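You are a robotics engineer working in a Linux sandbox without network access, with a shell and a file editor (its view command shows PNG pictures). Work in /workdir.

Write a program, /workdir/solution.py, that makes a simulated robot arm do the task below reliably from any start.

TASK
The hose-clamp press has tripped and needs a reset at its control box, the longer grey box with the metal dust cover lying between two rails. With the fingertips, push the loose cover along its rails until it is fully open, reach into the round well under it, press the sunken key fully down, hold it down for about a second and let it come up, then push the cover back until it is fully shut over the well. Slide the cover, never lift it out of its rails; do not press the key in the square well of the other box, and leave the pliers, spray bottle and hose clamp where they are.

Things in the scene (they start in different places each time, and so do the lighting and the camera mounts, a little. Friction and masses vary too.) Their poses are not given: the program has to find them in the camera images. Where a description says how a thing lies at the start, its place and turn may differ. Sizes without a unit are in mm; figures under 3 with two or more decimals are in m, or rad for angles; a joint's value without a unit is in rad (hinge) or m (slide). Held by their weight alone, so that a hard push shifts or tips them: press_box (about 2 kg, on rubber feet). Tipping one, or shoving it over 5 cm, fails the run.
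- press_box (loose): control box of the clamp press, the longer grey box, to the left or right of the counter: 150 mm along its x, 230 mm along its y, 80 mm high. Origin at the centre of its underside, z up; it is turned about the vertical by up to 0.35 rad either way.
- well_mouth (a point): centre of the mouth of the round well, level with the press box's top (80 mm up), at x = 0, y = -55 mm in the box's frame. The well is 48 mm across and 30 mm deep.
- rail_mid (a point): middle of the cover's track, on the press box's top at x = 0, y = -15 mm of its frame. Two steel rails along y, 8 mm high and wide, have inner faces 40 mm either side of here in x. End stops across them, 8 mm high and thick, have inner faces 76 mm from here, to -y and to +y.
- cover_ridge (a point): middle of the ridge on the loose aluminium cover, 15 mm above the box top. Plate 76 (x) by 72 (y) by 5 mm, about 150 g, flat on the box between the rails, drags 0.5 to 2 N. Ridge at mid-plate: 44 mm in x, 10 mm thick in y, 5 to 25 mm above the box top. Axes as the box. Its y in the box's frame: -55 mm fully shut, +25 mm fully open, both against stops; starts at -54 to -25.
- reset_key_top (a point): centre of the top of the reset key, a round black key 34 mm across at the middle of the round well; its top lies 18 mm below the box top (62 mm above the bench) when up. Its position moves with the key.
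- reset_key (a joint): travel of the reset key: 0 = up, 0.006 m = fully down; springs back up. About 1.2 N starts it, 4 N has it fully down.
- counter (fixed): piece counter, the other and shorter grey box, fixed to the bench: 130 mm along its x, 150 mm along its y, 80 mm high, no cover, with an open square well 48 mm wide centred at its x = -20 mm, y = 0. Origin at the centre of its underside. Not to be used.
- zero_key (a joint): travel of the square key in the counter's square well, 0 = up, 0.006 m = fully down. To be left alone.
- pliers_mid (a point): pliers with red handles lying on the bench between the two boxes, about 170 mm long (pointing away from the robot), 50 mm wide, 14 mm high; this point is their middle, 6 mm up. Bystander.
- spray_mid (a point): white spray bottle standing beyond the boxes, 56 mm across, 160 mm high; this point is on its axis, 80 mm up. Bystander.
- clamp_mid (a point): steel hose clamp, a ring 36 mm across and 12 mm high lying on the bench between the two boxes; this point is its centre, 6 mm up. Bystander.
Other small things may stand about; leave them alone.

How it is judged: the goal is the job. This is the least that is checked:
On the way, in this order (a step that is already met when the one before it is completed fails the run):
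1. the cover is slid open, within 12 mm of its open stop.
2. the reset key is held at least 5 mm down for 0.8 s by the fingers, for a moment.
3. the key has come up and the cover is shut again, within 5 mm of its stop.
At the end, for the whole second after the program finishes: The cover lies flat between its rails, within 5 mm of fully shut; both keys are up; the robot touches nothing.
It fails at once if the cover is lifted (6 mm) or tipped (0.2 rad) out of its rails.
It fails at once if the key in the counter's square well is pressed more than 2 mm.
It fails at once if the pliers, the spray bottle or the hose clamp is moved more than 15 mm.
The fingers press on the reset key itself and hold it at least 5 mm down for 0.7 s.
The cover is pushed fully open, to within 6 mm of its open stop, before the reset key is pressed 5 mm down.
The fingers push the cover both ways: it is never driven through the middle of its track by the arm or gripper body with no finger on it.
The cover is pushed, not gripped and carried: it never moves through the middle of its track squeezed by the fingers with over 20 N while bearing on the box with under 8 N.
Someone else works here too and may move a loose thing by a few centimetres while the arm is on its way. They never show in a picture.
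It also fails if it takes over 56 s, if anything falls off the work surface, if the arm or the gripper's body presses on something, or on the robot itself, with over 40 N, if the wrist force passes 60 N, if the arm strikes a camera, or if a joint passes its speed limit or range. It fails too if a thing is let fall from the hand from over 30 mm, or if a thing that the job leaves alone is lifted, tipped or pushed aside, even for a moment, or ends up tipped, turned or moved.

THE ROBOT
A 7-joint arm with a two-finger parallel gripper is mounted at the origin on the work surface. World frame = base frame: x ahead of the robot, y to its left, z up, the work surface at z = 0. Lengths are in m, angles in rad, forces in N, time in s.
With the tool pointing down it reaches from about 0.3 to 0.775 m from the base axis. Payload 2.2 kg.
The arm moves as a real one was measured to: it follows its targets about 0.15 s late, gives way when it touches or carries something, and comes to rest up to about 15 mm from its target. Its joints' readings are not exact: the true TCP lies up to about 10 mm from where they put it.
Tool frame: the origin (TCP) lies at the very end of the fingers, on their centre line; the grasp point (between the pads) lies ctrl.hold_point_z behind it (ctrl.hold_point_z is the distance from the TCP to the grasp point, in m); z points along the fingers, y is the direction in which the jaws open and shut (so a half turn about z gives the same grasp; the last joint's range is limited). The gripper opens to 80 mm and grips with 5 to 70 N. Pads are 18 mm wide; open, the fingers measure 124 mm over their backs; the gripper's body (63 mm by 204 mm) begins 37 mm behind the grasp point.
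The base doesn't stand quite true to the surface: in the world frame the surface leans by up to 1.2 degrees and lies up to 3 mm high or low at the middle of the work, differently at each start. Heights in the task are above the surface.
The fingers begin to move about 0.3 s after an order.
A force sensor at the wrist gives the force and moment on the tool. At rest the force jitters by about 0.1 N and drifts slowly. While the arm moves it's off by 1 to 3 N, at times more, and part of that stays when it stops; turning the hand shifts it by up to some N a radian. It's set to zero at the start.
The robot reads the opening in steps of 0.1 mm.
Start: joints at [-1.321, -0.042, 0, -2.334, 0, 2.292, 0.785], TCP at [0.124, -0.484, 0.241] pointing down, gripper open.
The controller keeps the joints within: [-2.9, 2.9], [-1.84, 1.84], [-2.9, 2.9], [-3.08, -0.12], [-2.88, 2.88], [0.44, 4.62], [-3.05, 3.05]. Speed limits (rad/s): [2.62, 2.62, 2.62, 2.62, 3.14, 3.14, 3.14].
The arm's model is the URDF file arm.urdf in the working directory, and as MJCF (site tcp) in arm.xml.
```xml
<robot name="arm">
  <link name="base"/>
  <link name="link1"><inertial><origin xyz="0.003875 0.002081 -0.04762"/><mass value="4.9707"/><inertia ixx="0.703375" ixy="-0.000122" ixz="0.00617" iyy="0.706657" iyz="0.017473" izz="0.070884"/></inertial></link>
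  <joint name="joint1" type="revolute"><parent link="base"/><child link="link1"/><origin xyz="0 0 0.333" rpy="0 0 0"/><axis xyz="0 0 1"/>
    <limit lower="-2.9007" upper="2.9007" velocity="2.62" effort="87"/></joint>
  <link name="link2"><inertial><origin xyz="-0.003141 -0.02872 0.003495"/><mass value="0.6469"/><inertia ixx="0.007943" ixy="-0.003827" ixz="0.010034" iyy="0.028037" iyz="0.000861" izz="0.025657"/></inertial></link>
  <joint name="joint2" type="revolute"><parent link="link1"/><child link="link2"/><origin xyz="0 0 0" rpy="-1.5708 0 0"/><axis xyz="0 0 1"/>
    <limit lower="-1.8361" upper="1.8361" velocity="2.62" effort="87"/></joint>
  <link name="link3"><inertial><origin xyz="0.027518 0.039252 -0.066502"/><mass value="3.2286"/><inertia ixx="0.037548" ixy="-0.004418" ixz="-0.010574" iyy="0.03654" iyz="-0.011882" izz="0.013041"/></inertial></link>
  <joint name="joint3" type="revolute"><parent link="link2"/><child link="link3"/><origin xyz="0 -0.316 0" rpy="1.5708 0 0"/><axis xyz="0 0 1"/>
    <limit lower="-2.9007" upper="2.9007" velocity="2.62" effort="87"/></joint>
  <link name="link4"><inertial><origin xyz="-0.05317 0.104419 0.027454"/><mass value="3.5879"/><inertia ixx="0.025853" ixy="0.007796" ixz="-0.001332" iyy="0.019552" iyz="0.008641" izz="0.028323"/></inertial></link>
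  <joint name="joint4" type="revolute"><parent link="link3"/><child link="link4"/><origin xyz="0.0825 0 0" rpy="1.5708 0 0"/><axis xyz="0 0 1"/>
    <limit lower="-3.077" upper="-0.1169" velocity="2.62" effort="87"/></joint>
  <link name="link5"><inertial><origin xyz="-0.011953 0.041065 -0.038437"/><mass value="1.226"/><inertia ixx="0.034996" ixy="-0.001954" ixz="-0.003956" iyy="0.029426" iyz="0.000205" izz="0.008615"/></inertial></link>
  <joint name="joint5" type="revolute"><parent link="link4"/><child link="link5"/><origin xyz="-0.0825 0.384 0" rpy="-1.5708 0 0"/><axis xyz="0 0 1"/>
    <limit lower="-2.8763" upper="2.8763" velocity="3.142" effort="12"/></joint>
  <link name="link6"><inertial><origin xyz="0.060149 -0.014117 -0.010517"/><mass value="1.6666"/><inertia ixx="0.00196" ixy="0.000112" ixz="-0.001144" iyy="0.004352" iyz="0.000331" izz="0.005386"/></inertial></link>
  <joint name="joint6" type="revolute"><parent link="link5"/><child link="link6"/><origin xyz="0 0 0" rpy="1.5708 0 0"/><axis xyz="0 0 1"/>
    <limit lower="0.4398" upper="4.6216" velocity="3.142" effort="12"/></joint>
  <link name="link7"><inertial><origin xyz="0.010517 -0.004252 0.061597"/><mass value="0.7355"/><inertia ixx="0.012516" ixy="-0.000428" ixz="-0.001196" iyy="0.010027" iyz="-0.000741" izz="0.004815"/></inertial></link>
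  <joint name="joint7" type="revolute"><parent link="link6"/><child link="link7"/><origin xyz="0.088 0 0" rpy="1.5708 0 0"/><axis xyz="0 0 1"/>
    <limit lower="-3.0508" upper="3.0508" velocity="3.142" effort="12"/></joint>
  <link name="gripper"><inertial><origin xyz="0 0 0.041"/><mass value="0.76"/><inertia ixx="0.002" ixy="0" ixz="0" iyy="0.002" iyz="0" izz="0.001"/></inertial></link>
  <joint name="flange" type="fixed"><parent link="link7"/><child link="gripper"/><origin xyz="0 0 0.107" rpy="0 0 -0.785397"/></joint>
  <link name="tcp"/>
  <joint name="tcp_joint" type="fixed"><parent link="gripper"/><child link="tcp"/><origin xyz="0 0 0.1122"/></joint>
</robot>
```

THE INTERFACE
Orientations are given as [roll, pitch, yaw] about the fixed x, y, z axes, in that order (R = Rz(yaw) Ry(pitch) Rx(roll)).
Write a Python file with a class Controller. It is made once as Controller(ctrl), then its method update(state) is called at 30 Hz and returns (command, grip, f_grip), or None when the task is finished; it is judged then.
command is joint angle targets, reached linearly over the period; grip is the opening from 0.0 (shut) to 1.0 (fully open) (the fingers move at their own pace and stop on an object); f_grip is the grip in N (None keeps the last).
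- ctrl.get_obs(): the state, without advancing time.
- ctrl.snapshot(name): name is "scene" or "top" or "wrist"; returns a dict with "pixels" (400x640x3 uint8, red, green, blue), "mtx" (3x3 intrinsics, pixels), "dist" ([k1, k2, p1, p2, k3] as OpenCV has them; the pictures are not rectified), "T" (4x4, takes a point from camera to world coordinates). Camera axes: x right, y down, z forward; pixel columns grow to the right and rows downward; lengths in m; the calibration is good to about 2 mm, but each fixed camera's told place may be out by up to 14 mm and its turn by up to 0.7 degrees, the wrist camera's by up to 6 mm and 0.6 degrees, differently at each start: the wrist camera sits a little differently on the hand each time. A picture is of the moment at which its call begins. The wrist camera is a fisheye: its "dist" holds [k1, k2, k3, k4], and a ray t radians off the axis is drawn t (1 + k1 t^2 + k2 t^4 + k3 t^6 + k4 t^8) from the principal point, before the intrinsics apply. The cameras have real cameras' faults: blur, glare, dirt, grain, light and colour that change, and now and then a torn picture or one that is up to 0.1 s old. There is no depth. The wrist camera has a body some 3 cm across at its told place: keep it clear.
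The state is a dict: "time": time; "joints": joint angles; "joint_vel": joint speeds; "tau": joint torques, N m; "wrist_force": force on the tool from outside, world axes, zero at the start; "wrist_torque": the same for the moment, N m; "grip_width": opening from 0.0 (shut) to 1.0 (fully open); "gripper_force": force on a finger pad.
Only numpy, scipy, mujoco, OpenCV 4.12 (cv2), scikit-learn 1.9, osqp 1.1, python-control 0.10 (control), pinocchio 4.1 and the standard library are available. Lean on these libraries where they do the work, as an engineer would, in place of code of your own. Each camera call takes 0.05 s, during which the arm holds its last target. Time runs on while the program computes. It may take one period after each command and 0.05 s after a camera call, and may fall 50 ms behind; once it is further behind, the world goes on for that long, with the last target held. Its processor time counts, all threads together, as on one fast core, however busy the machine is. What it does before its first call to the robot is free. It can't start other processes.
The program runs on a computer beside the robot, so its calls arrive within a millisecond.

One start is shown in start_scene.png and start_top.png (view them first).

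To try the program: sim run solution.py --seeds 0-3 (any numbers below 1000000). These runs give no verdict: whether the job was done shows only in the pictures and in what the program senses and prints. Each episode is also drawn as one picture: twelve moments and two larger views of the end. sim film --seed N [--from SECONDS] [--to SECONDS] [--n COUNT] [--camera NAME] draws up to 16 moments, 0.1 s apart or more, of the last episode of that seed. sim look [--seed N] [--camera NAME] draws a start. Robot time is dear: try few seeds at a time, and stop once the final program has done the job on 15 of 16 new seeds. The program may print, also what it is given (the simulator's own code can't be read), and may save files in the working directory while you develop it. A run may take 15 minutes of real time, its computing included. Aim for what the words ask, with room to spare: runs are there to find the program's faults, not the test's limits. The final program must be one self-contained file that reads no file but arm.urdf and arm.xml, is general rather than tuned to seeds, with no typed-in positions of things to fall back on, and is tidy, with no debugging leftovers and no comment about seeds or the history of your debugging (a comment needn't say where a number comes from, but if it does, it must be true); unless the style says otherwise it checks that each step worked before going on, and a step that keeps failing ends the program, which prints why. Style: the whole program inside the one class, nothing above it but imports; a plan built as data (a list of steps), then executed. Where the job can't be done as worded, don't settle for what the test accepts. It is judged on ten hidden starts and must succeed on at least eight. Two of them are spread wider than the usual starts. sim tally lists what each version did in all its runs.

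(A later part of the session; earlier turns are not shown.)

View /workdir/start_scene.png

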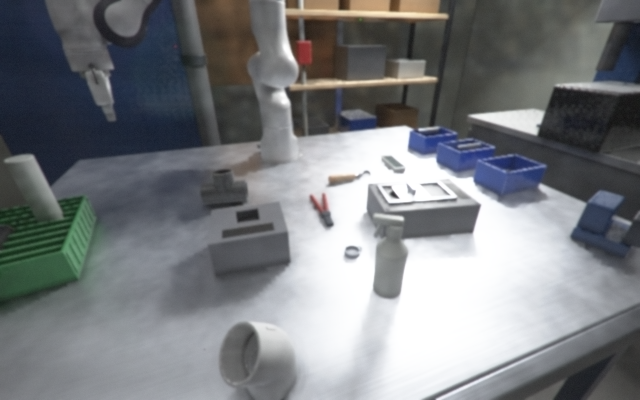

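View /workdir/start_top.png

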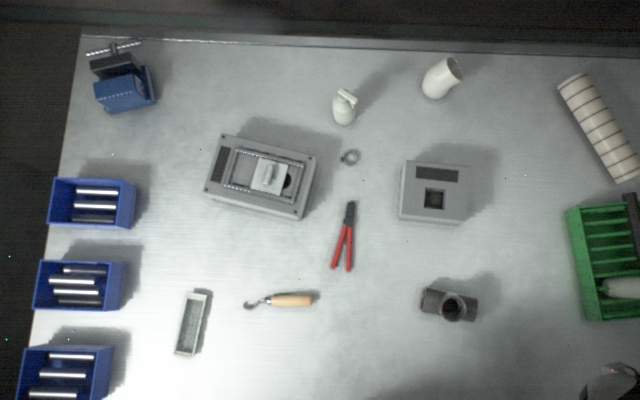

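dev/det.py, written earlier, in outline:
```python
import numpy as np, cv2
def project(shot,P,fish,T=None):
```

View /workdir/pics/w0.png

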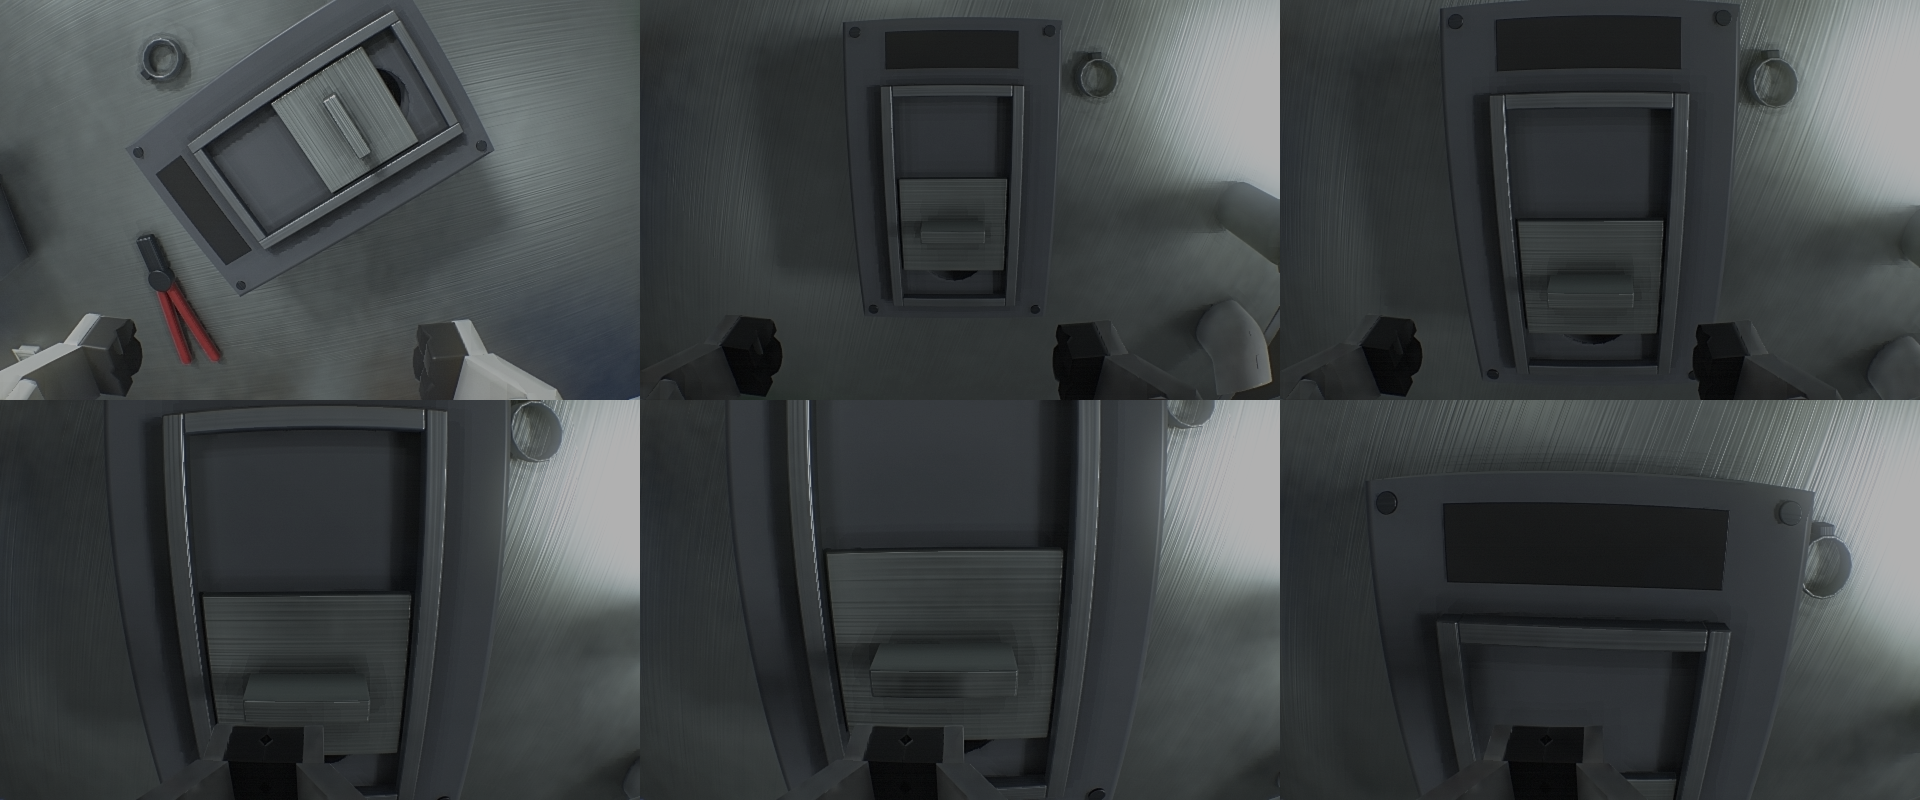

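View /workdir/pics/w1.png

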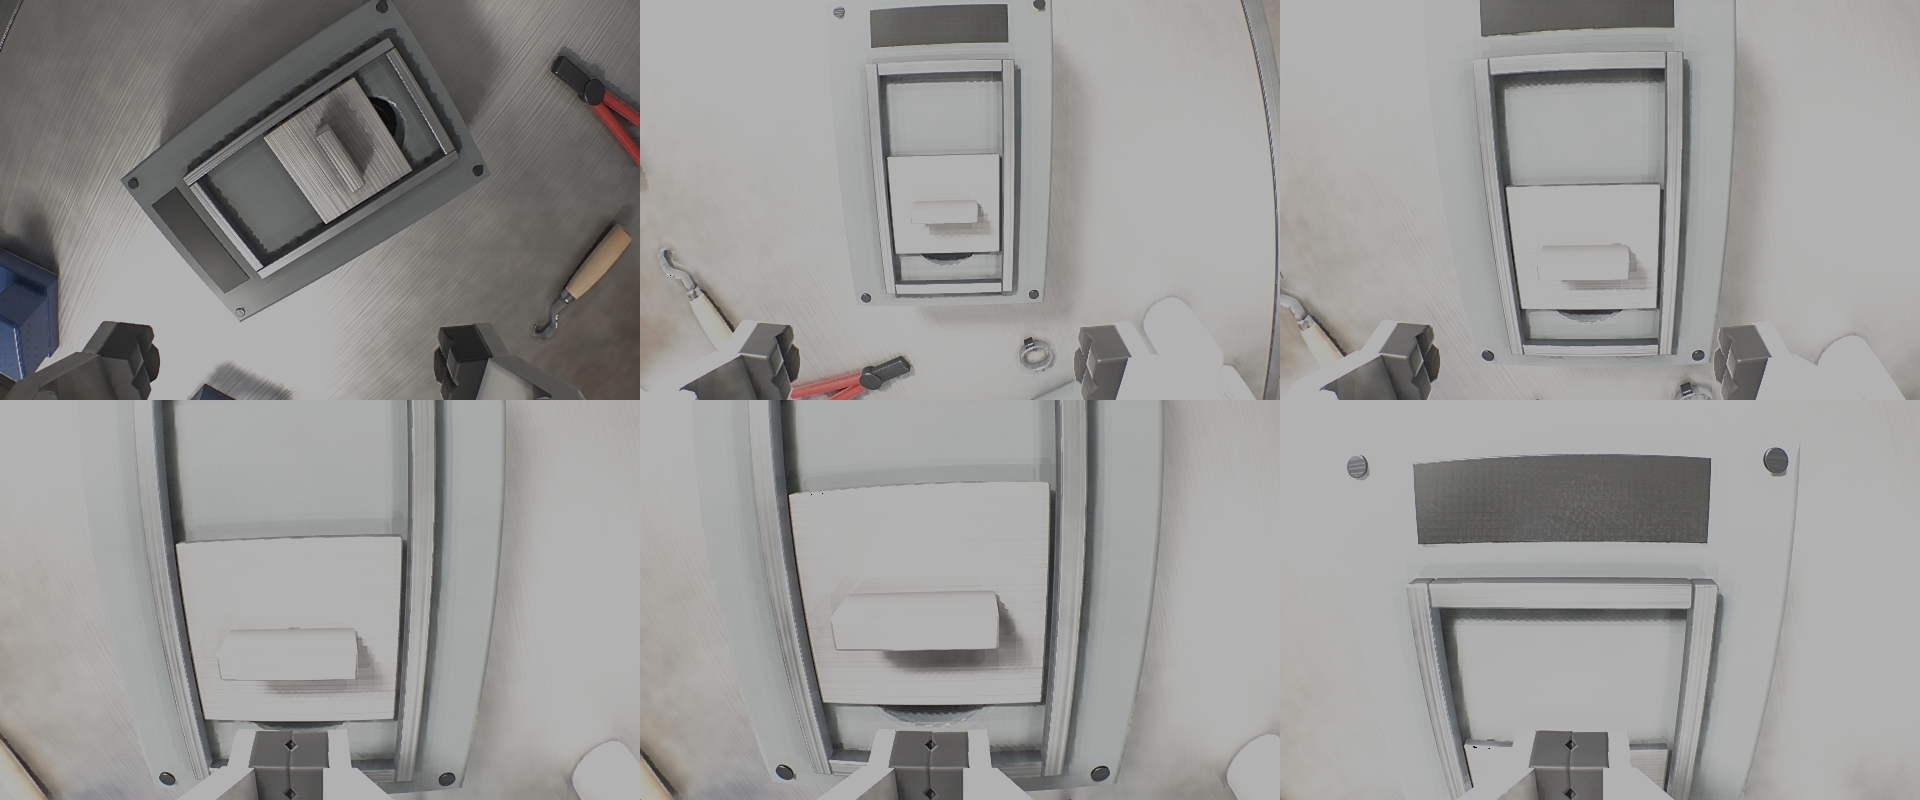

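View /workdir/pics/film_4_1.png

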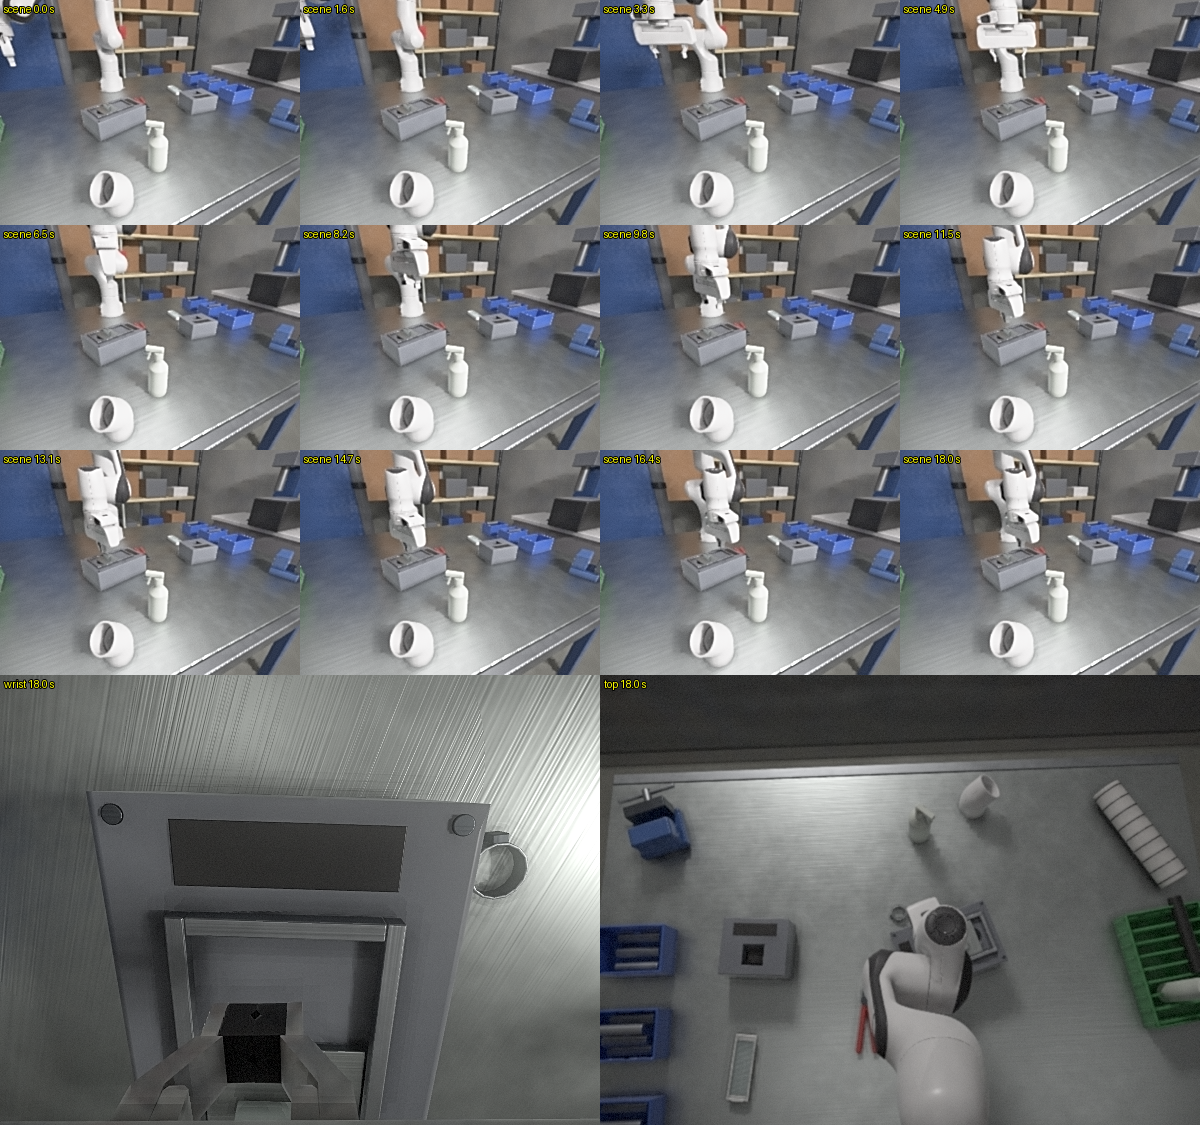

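```bash
cd /workdir; cat > dev/v2.py <<'E'
import pickle,glob,cv2,numpy as np
rows=[]
for k,f in enumerate(sorted(glob.glob('data/p1*'))):
    log,shots,_=pickle.load(open(f,'rb'))
    def cr(i,x): 
        a=shots[i][2]['pixels'][300:400,x:x+150,::-1]
        a=(255*(a/180.)**.6).clip(0,255).astype('u1')
        return cv2.resize(a,None,fx=4,fy=4,interpolation=cv2.INTER_CUBIC)
    rows.append(np.hstack([cr(1,30),cr(1,390),cr(4,200)]))
    rows.append(np.hstack([cr(3,30),cr(3,390),cr(6,200)]))
    st=shots[1][1];import mujoco
    m=mujoco.MjModel.from_xml_path('arm.xml');d=mujoco.MjData(m)
    for s in shots[1:7]:
        d.qpos[:]=s[1]['joints'];mujoco.mj_kinematics(m,d);H=np.eye(4);H[:3,:3]=d.site_xmat[0].reshape(3,3);H[:3,3]=d.site_xpos[0]
        print(np.round((np.linalg.inv(H)@s[2]['T'])[:3].ravel(),4))
cv2.imwrite('pics/a.png',np.vstack(rows))
E
python dev/v2.py
```

View /workdir/pics/a.png

```text
[-2.000e-04 -9.410e-01 -3.384e-01  7.260e-02  1.000e+00 -4.000e-04
  5.000e-04  1.010e-02 -6.000e-04 -3.384e-01  9.410e-01 -9.220e-02]
[-2.000e-04 -9.410e-01 -3.384e-01  7.260e-02  1.000e+00 -4.000e-04
  4.000e-04  1.010e-02 -5.000e-04 -3.384e-01  9.410e-01 -9.220e-02]
[-2.000e-04 -9.410e-01 -3.384e-01  7.260e-02  1.000e+00 -4.000e-04
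  5.000e-04  1.010e-02 -6.000e-04 -3.384e-01  9.410e-01 -9.220e-02]
[-2.000e-04 -9.410e-01 -3.384e-01  7.260e-02  1.000e+00 -4.000e-04
  5.000e-04  1.010e-02 -6.000e-04 -3.384e-01  9.410e-01 -9.220e-02]
[-2.000e-04 -9.410e-01 -3.384e-01  7.260e-02  1.000e+00 -4.000e-04
  4.000e-04  1.010e-02 -5.000e-04 -3.384e-01  9.410e-01 -9.220e-02]
[-2.000e-04 -9.410e-01 -3.384e-01  7.260e-02  1.000e+00 -4.000e-04
  4.000e-04  1.010e-02 -5.000e-04 -3.384e-01  9.410e-01 -9.220e-02]
[-2.000e-04 -9.410e-01 -3.384e-01  7.260e-02  1.000e+00 -4.000e-04
  5.000e-04  1.010e-02 -5.000e-04 -3.384e-01  9.410e-01 -9.220e-02]
[-2.000e-04 -9.410e-01 -3.384e-01  7.260e-02  1.000e+00 -4.000e-04
  5.000e-04  1.010e-02 -6.000e-04 -3.384e-01  9.410e-01 -9.220e-02]
[-2.000e-04 -9.410e-01 -3.384e-01  7.260e-02  1.000e+00 -4.000e-04
  5.000e-04  1.010e-02 -6.000e-04 -3.384e-01  9.410e-01 -9.220e-02]
[-2.000e-04 -9.410e-01 -3.384e-01  7.260e-02  1.000e+00 -4.000e-04
  5.000e-04  1.010e-02 -6.000e-04 -3.384e-01  9.410e-01 -9.220e-02]
[-2.000e-04 -9.410e-01 -3.384e-01  7.260e-02  1.000e+00 -4.000e-04
  5.000e-04  1.010e-02 -6.000e-04 -3.384e-01  9.410e-01 -9.220e-02]
[-2.000e-04 -9.410e-01 -3.384e-01  7.260e-02  1.000e+00 -4.000e-04
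  5.000e-04  1.010e-02 -6.000e-04 -3.384e-01  9.410e-01 -9.220e-02]
```

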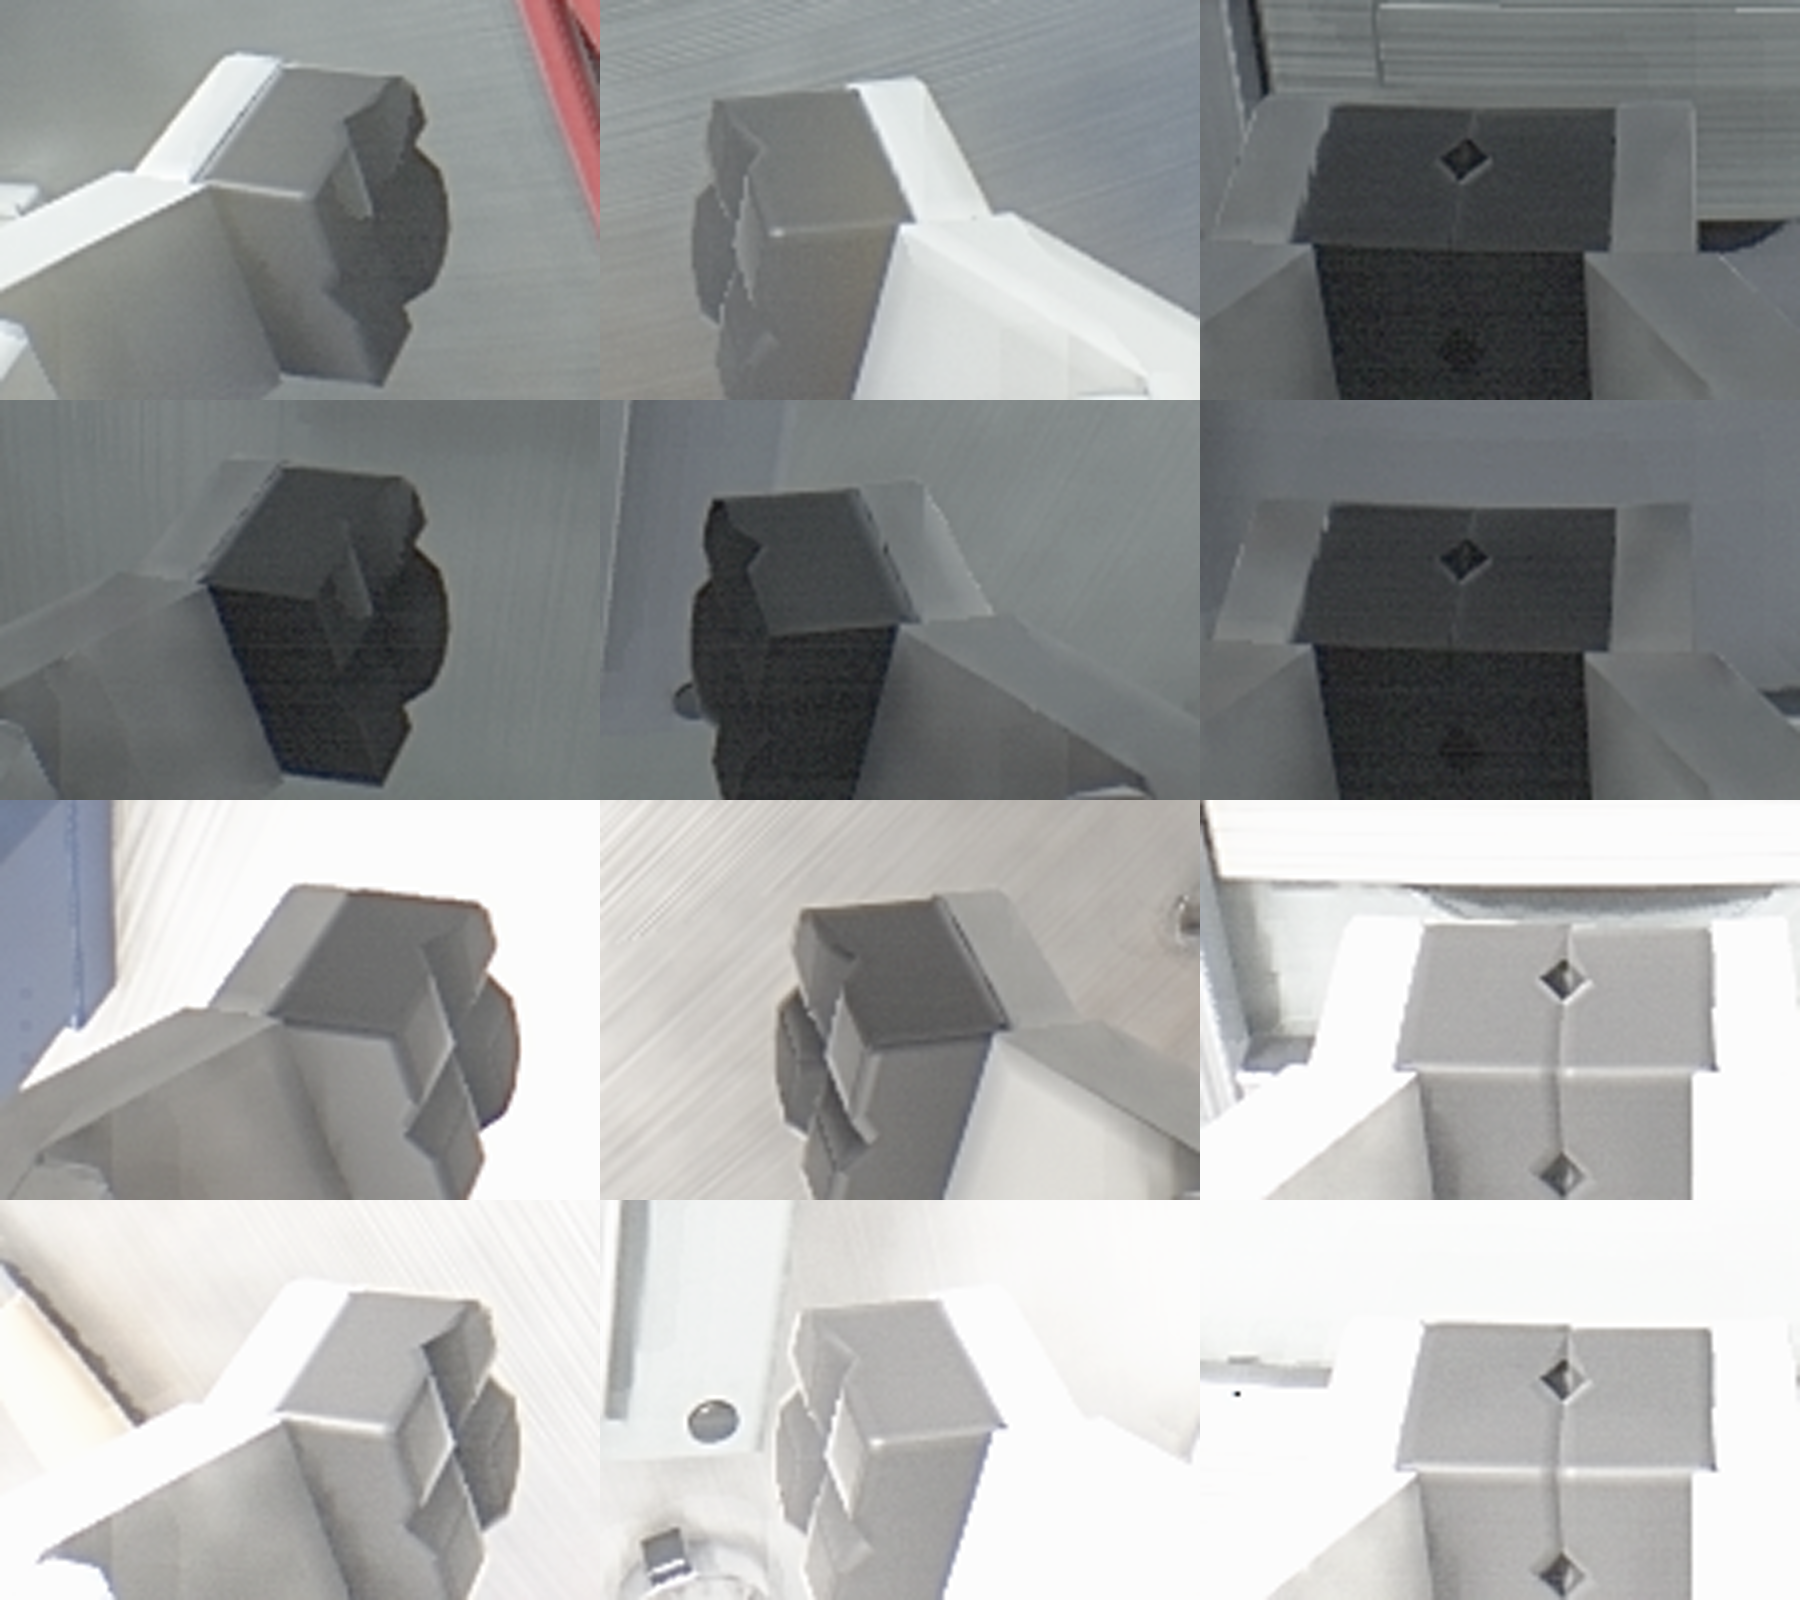

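```bash
cd /workdir; cat > dev/fing.py <<'E'
import pickle,glob,cv2,numpy as np,sys
sys.path.insert(0,'dev');from det import project
from scipy.optimize import differential_evolution as de, minimize
np.set_printoptions(precision=2,suppress=True,linewidth=160)
M=np.eye(4);M[:3]=[[-2e-4,-.941,-.3384,.0726],[1,-4e-4,5e-4,.0101],[-5e-4,-.3384,.941,-.0922]]
def grads(s):
    g=cv2.GaussianBlur(np.log(s['pixels'].astype('f4').mean(2)+10),(0,0),1.)
    return np.dstack([cv2.Sobel(g,-1,1,0),cv2.Sobel(g,-1,0,1)])/8
def edges(w,t,L,t2):
    E=[]
    for sg in(-1,1):
        y=lambda a:sg*(w/2+a)
        E+=[((9,y(1.5),0),(9,y(t-1),0),(0,0,1)),((9,y(t),-1),(9,y(t),-L+1),(0,sg,0)),((7,y(t2),-L),(-5,y(t2),-L),(0,sg,0))]
    return np.array(E,float)*1e-3
def score(s,G,w,x,dims):
    E=edges(w,*dims);u=np.linspace(0,1,12)[None,:,None];P=E[:,:1]*(1-u)+E[:,1:2]*u+x*1e-3
    uv=project(s,P,True,M);tn=uv[:,-1]-uv[:,0];n=np.c_[-tn[:,1],tn[:,0]];n/=np.linalg.norm(n,axis=1)[:,None]
    o=project(s,P[:,0]+E[:,2],True,M)-uv[:,0];n*=np.sign((n*o).sum(1))[:,None]
    g=(cv2.remap(G,uv.astype('f4'),None,1)*n[:,None]).sum(-1).mean(1)
    return np.arcsinh(g/.03).mean(),uv
out=[]
for f in sorted(glob.glob('data/p1*')):
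    log,shots,_=pickle.load(open(f,'rb'));V=[(s[2],grads(s[2]),s[1]['grip_width']*80) for s in shots[1:7]]
    r=de(lambda x:-sum(score(*v,x[:3],x[3:])[0] for v in V),[(-8,8)]*3+[(8,10.5),(16,20),(7,9)],seed=0,maxiter=60,popsize=10);print(r.x,r.fun)
    for v in V:
        q=de(lambda x:-score(*v,x,r.x[3:])[0],[(-8,8)]*3,seed=0);print(q.x,q.fun)
    row=[]
    for v in (V[0],V[3]):
        im=cv2.resize(v[0]['pixels'][300:,50:500,::-1],None,fx=3,fy=3)
        for p in score(*v,r.x[:3],r.x[3:])[1].reshape(-1,2):cv2.circle(im,tuple(((p-[50,300])*3+1).round().astype(int).tolist()),1,(0,0,255),-1)
        out.append(im)
cv2.imwrite('pics/a.png',np.vstack(out))
E
python dev/fing.py
```

View /workdir/pics/a.png

```text
[-3.55 -3.26 -3.81  9.25 16.02  7.79] -14.489060868974388
[-3.45 -3.17 -3.97] -1.965829454567918
[-3.64 -3.3  -3.72] -2.4660312829559725
[-3.64 -3.29 -3.75] -2.456689409404832
[-4.19 -3.43 -3.06] -2.557038208352244
[-4.17 -3.42 -3.12] -2.563193855282799
[-4.04 -3.41 -3.22] -2.6308627573146084
[-4.21  2.82 -4.92  9.18 16.02  7.66] -12.353277415922433
[-3.74  2.46 -5.61] -2.1427048770556687
[-4.08  2.82 -5.07] -2.055586282161001
[-4.1   2.81 -5.03] -2.00291868938057
[-1.86  2.86 -3.49] -2.3369129549176555
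[-3.92  2.88 -5.08] -2.289858623507838
[-4.08  2.86 -4.92] -2.239807539231784
```

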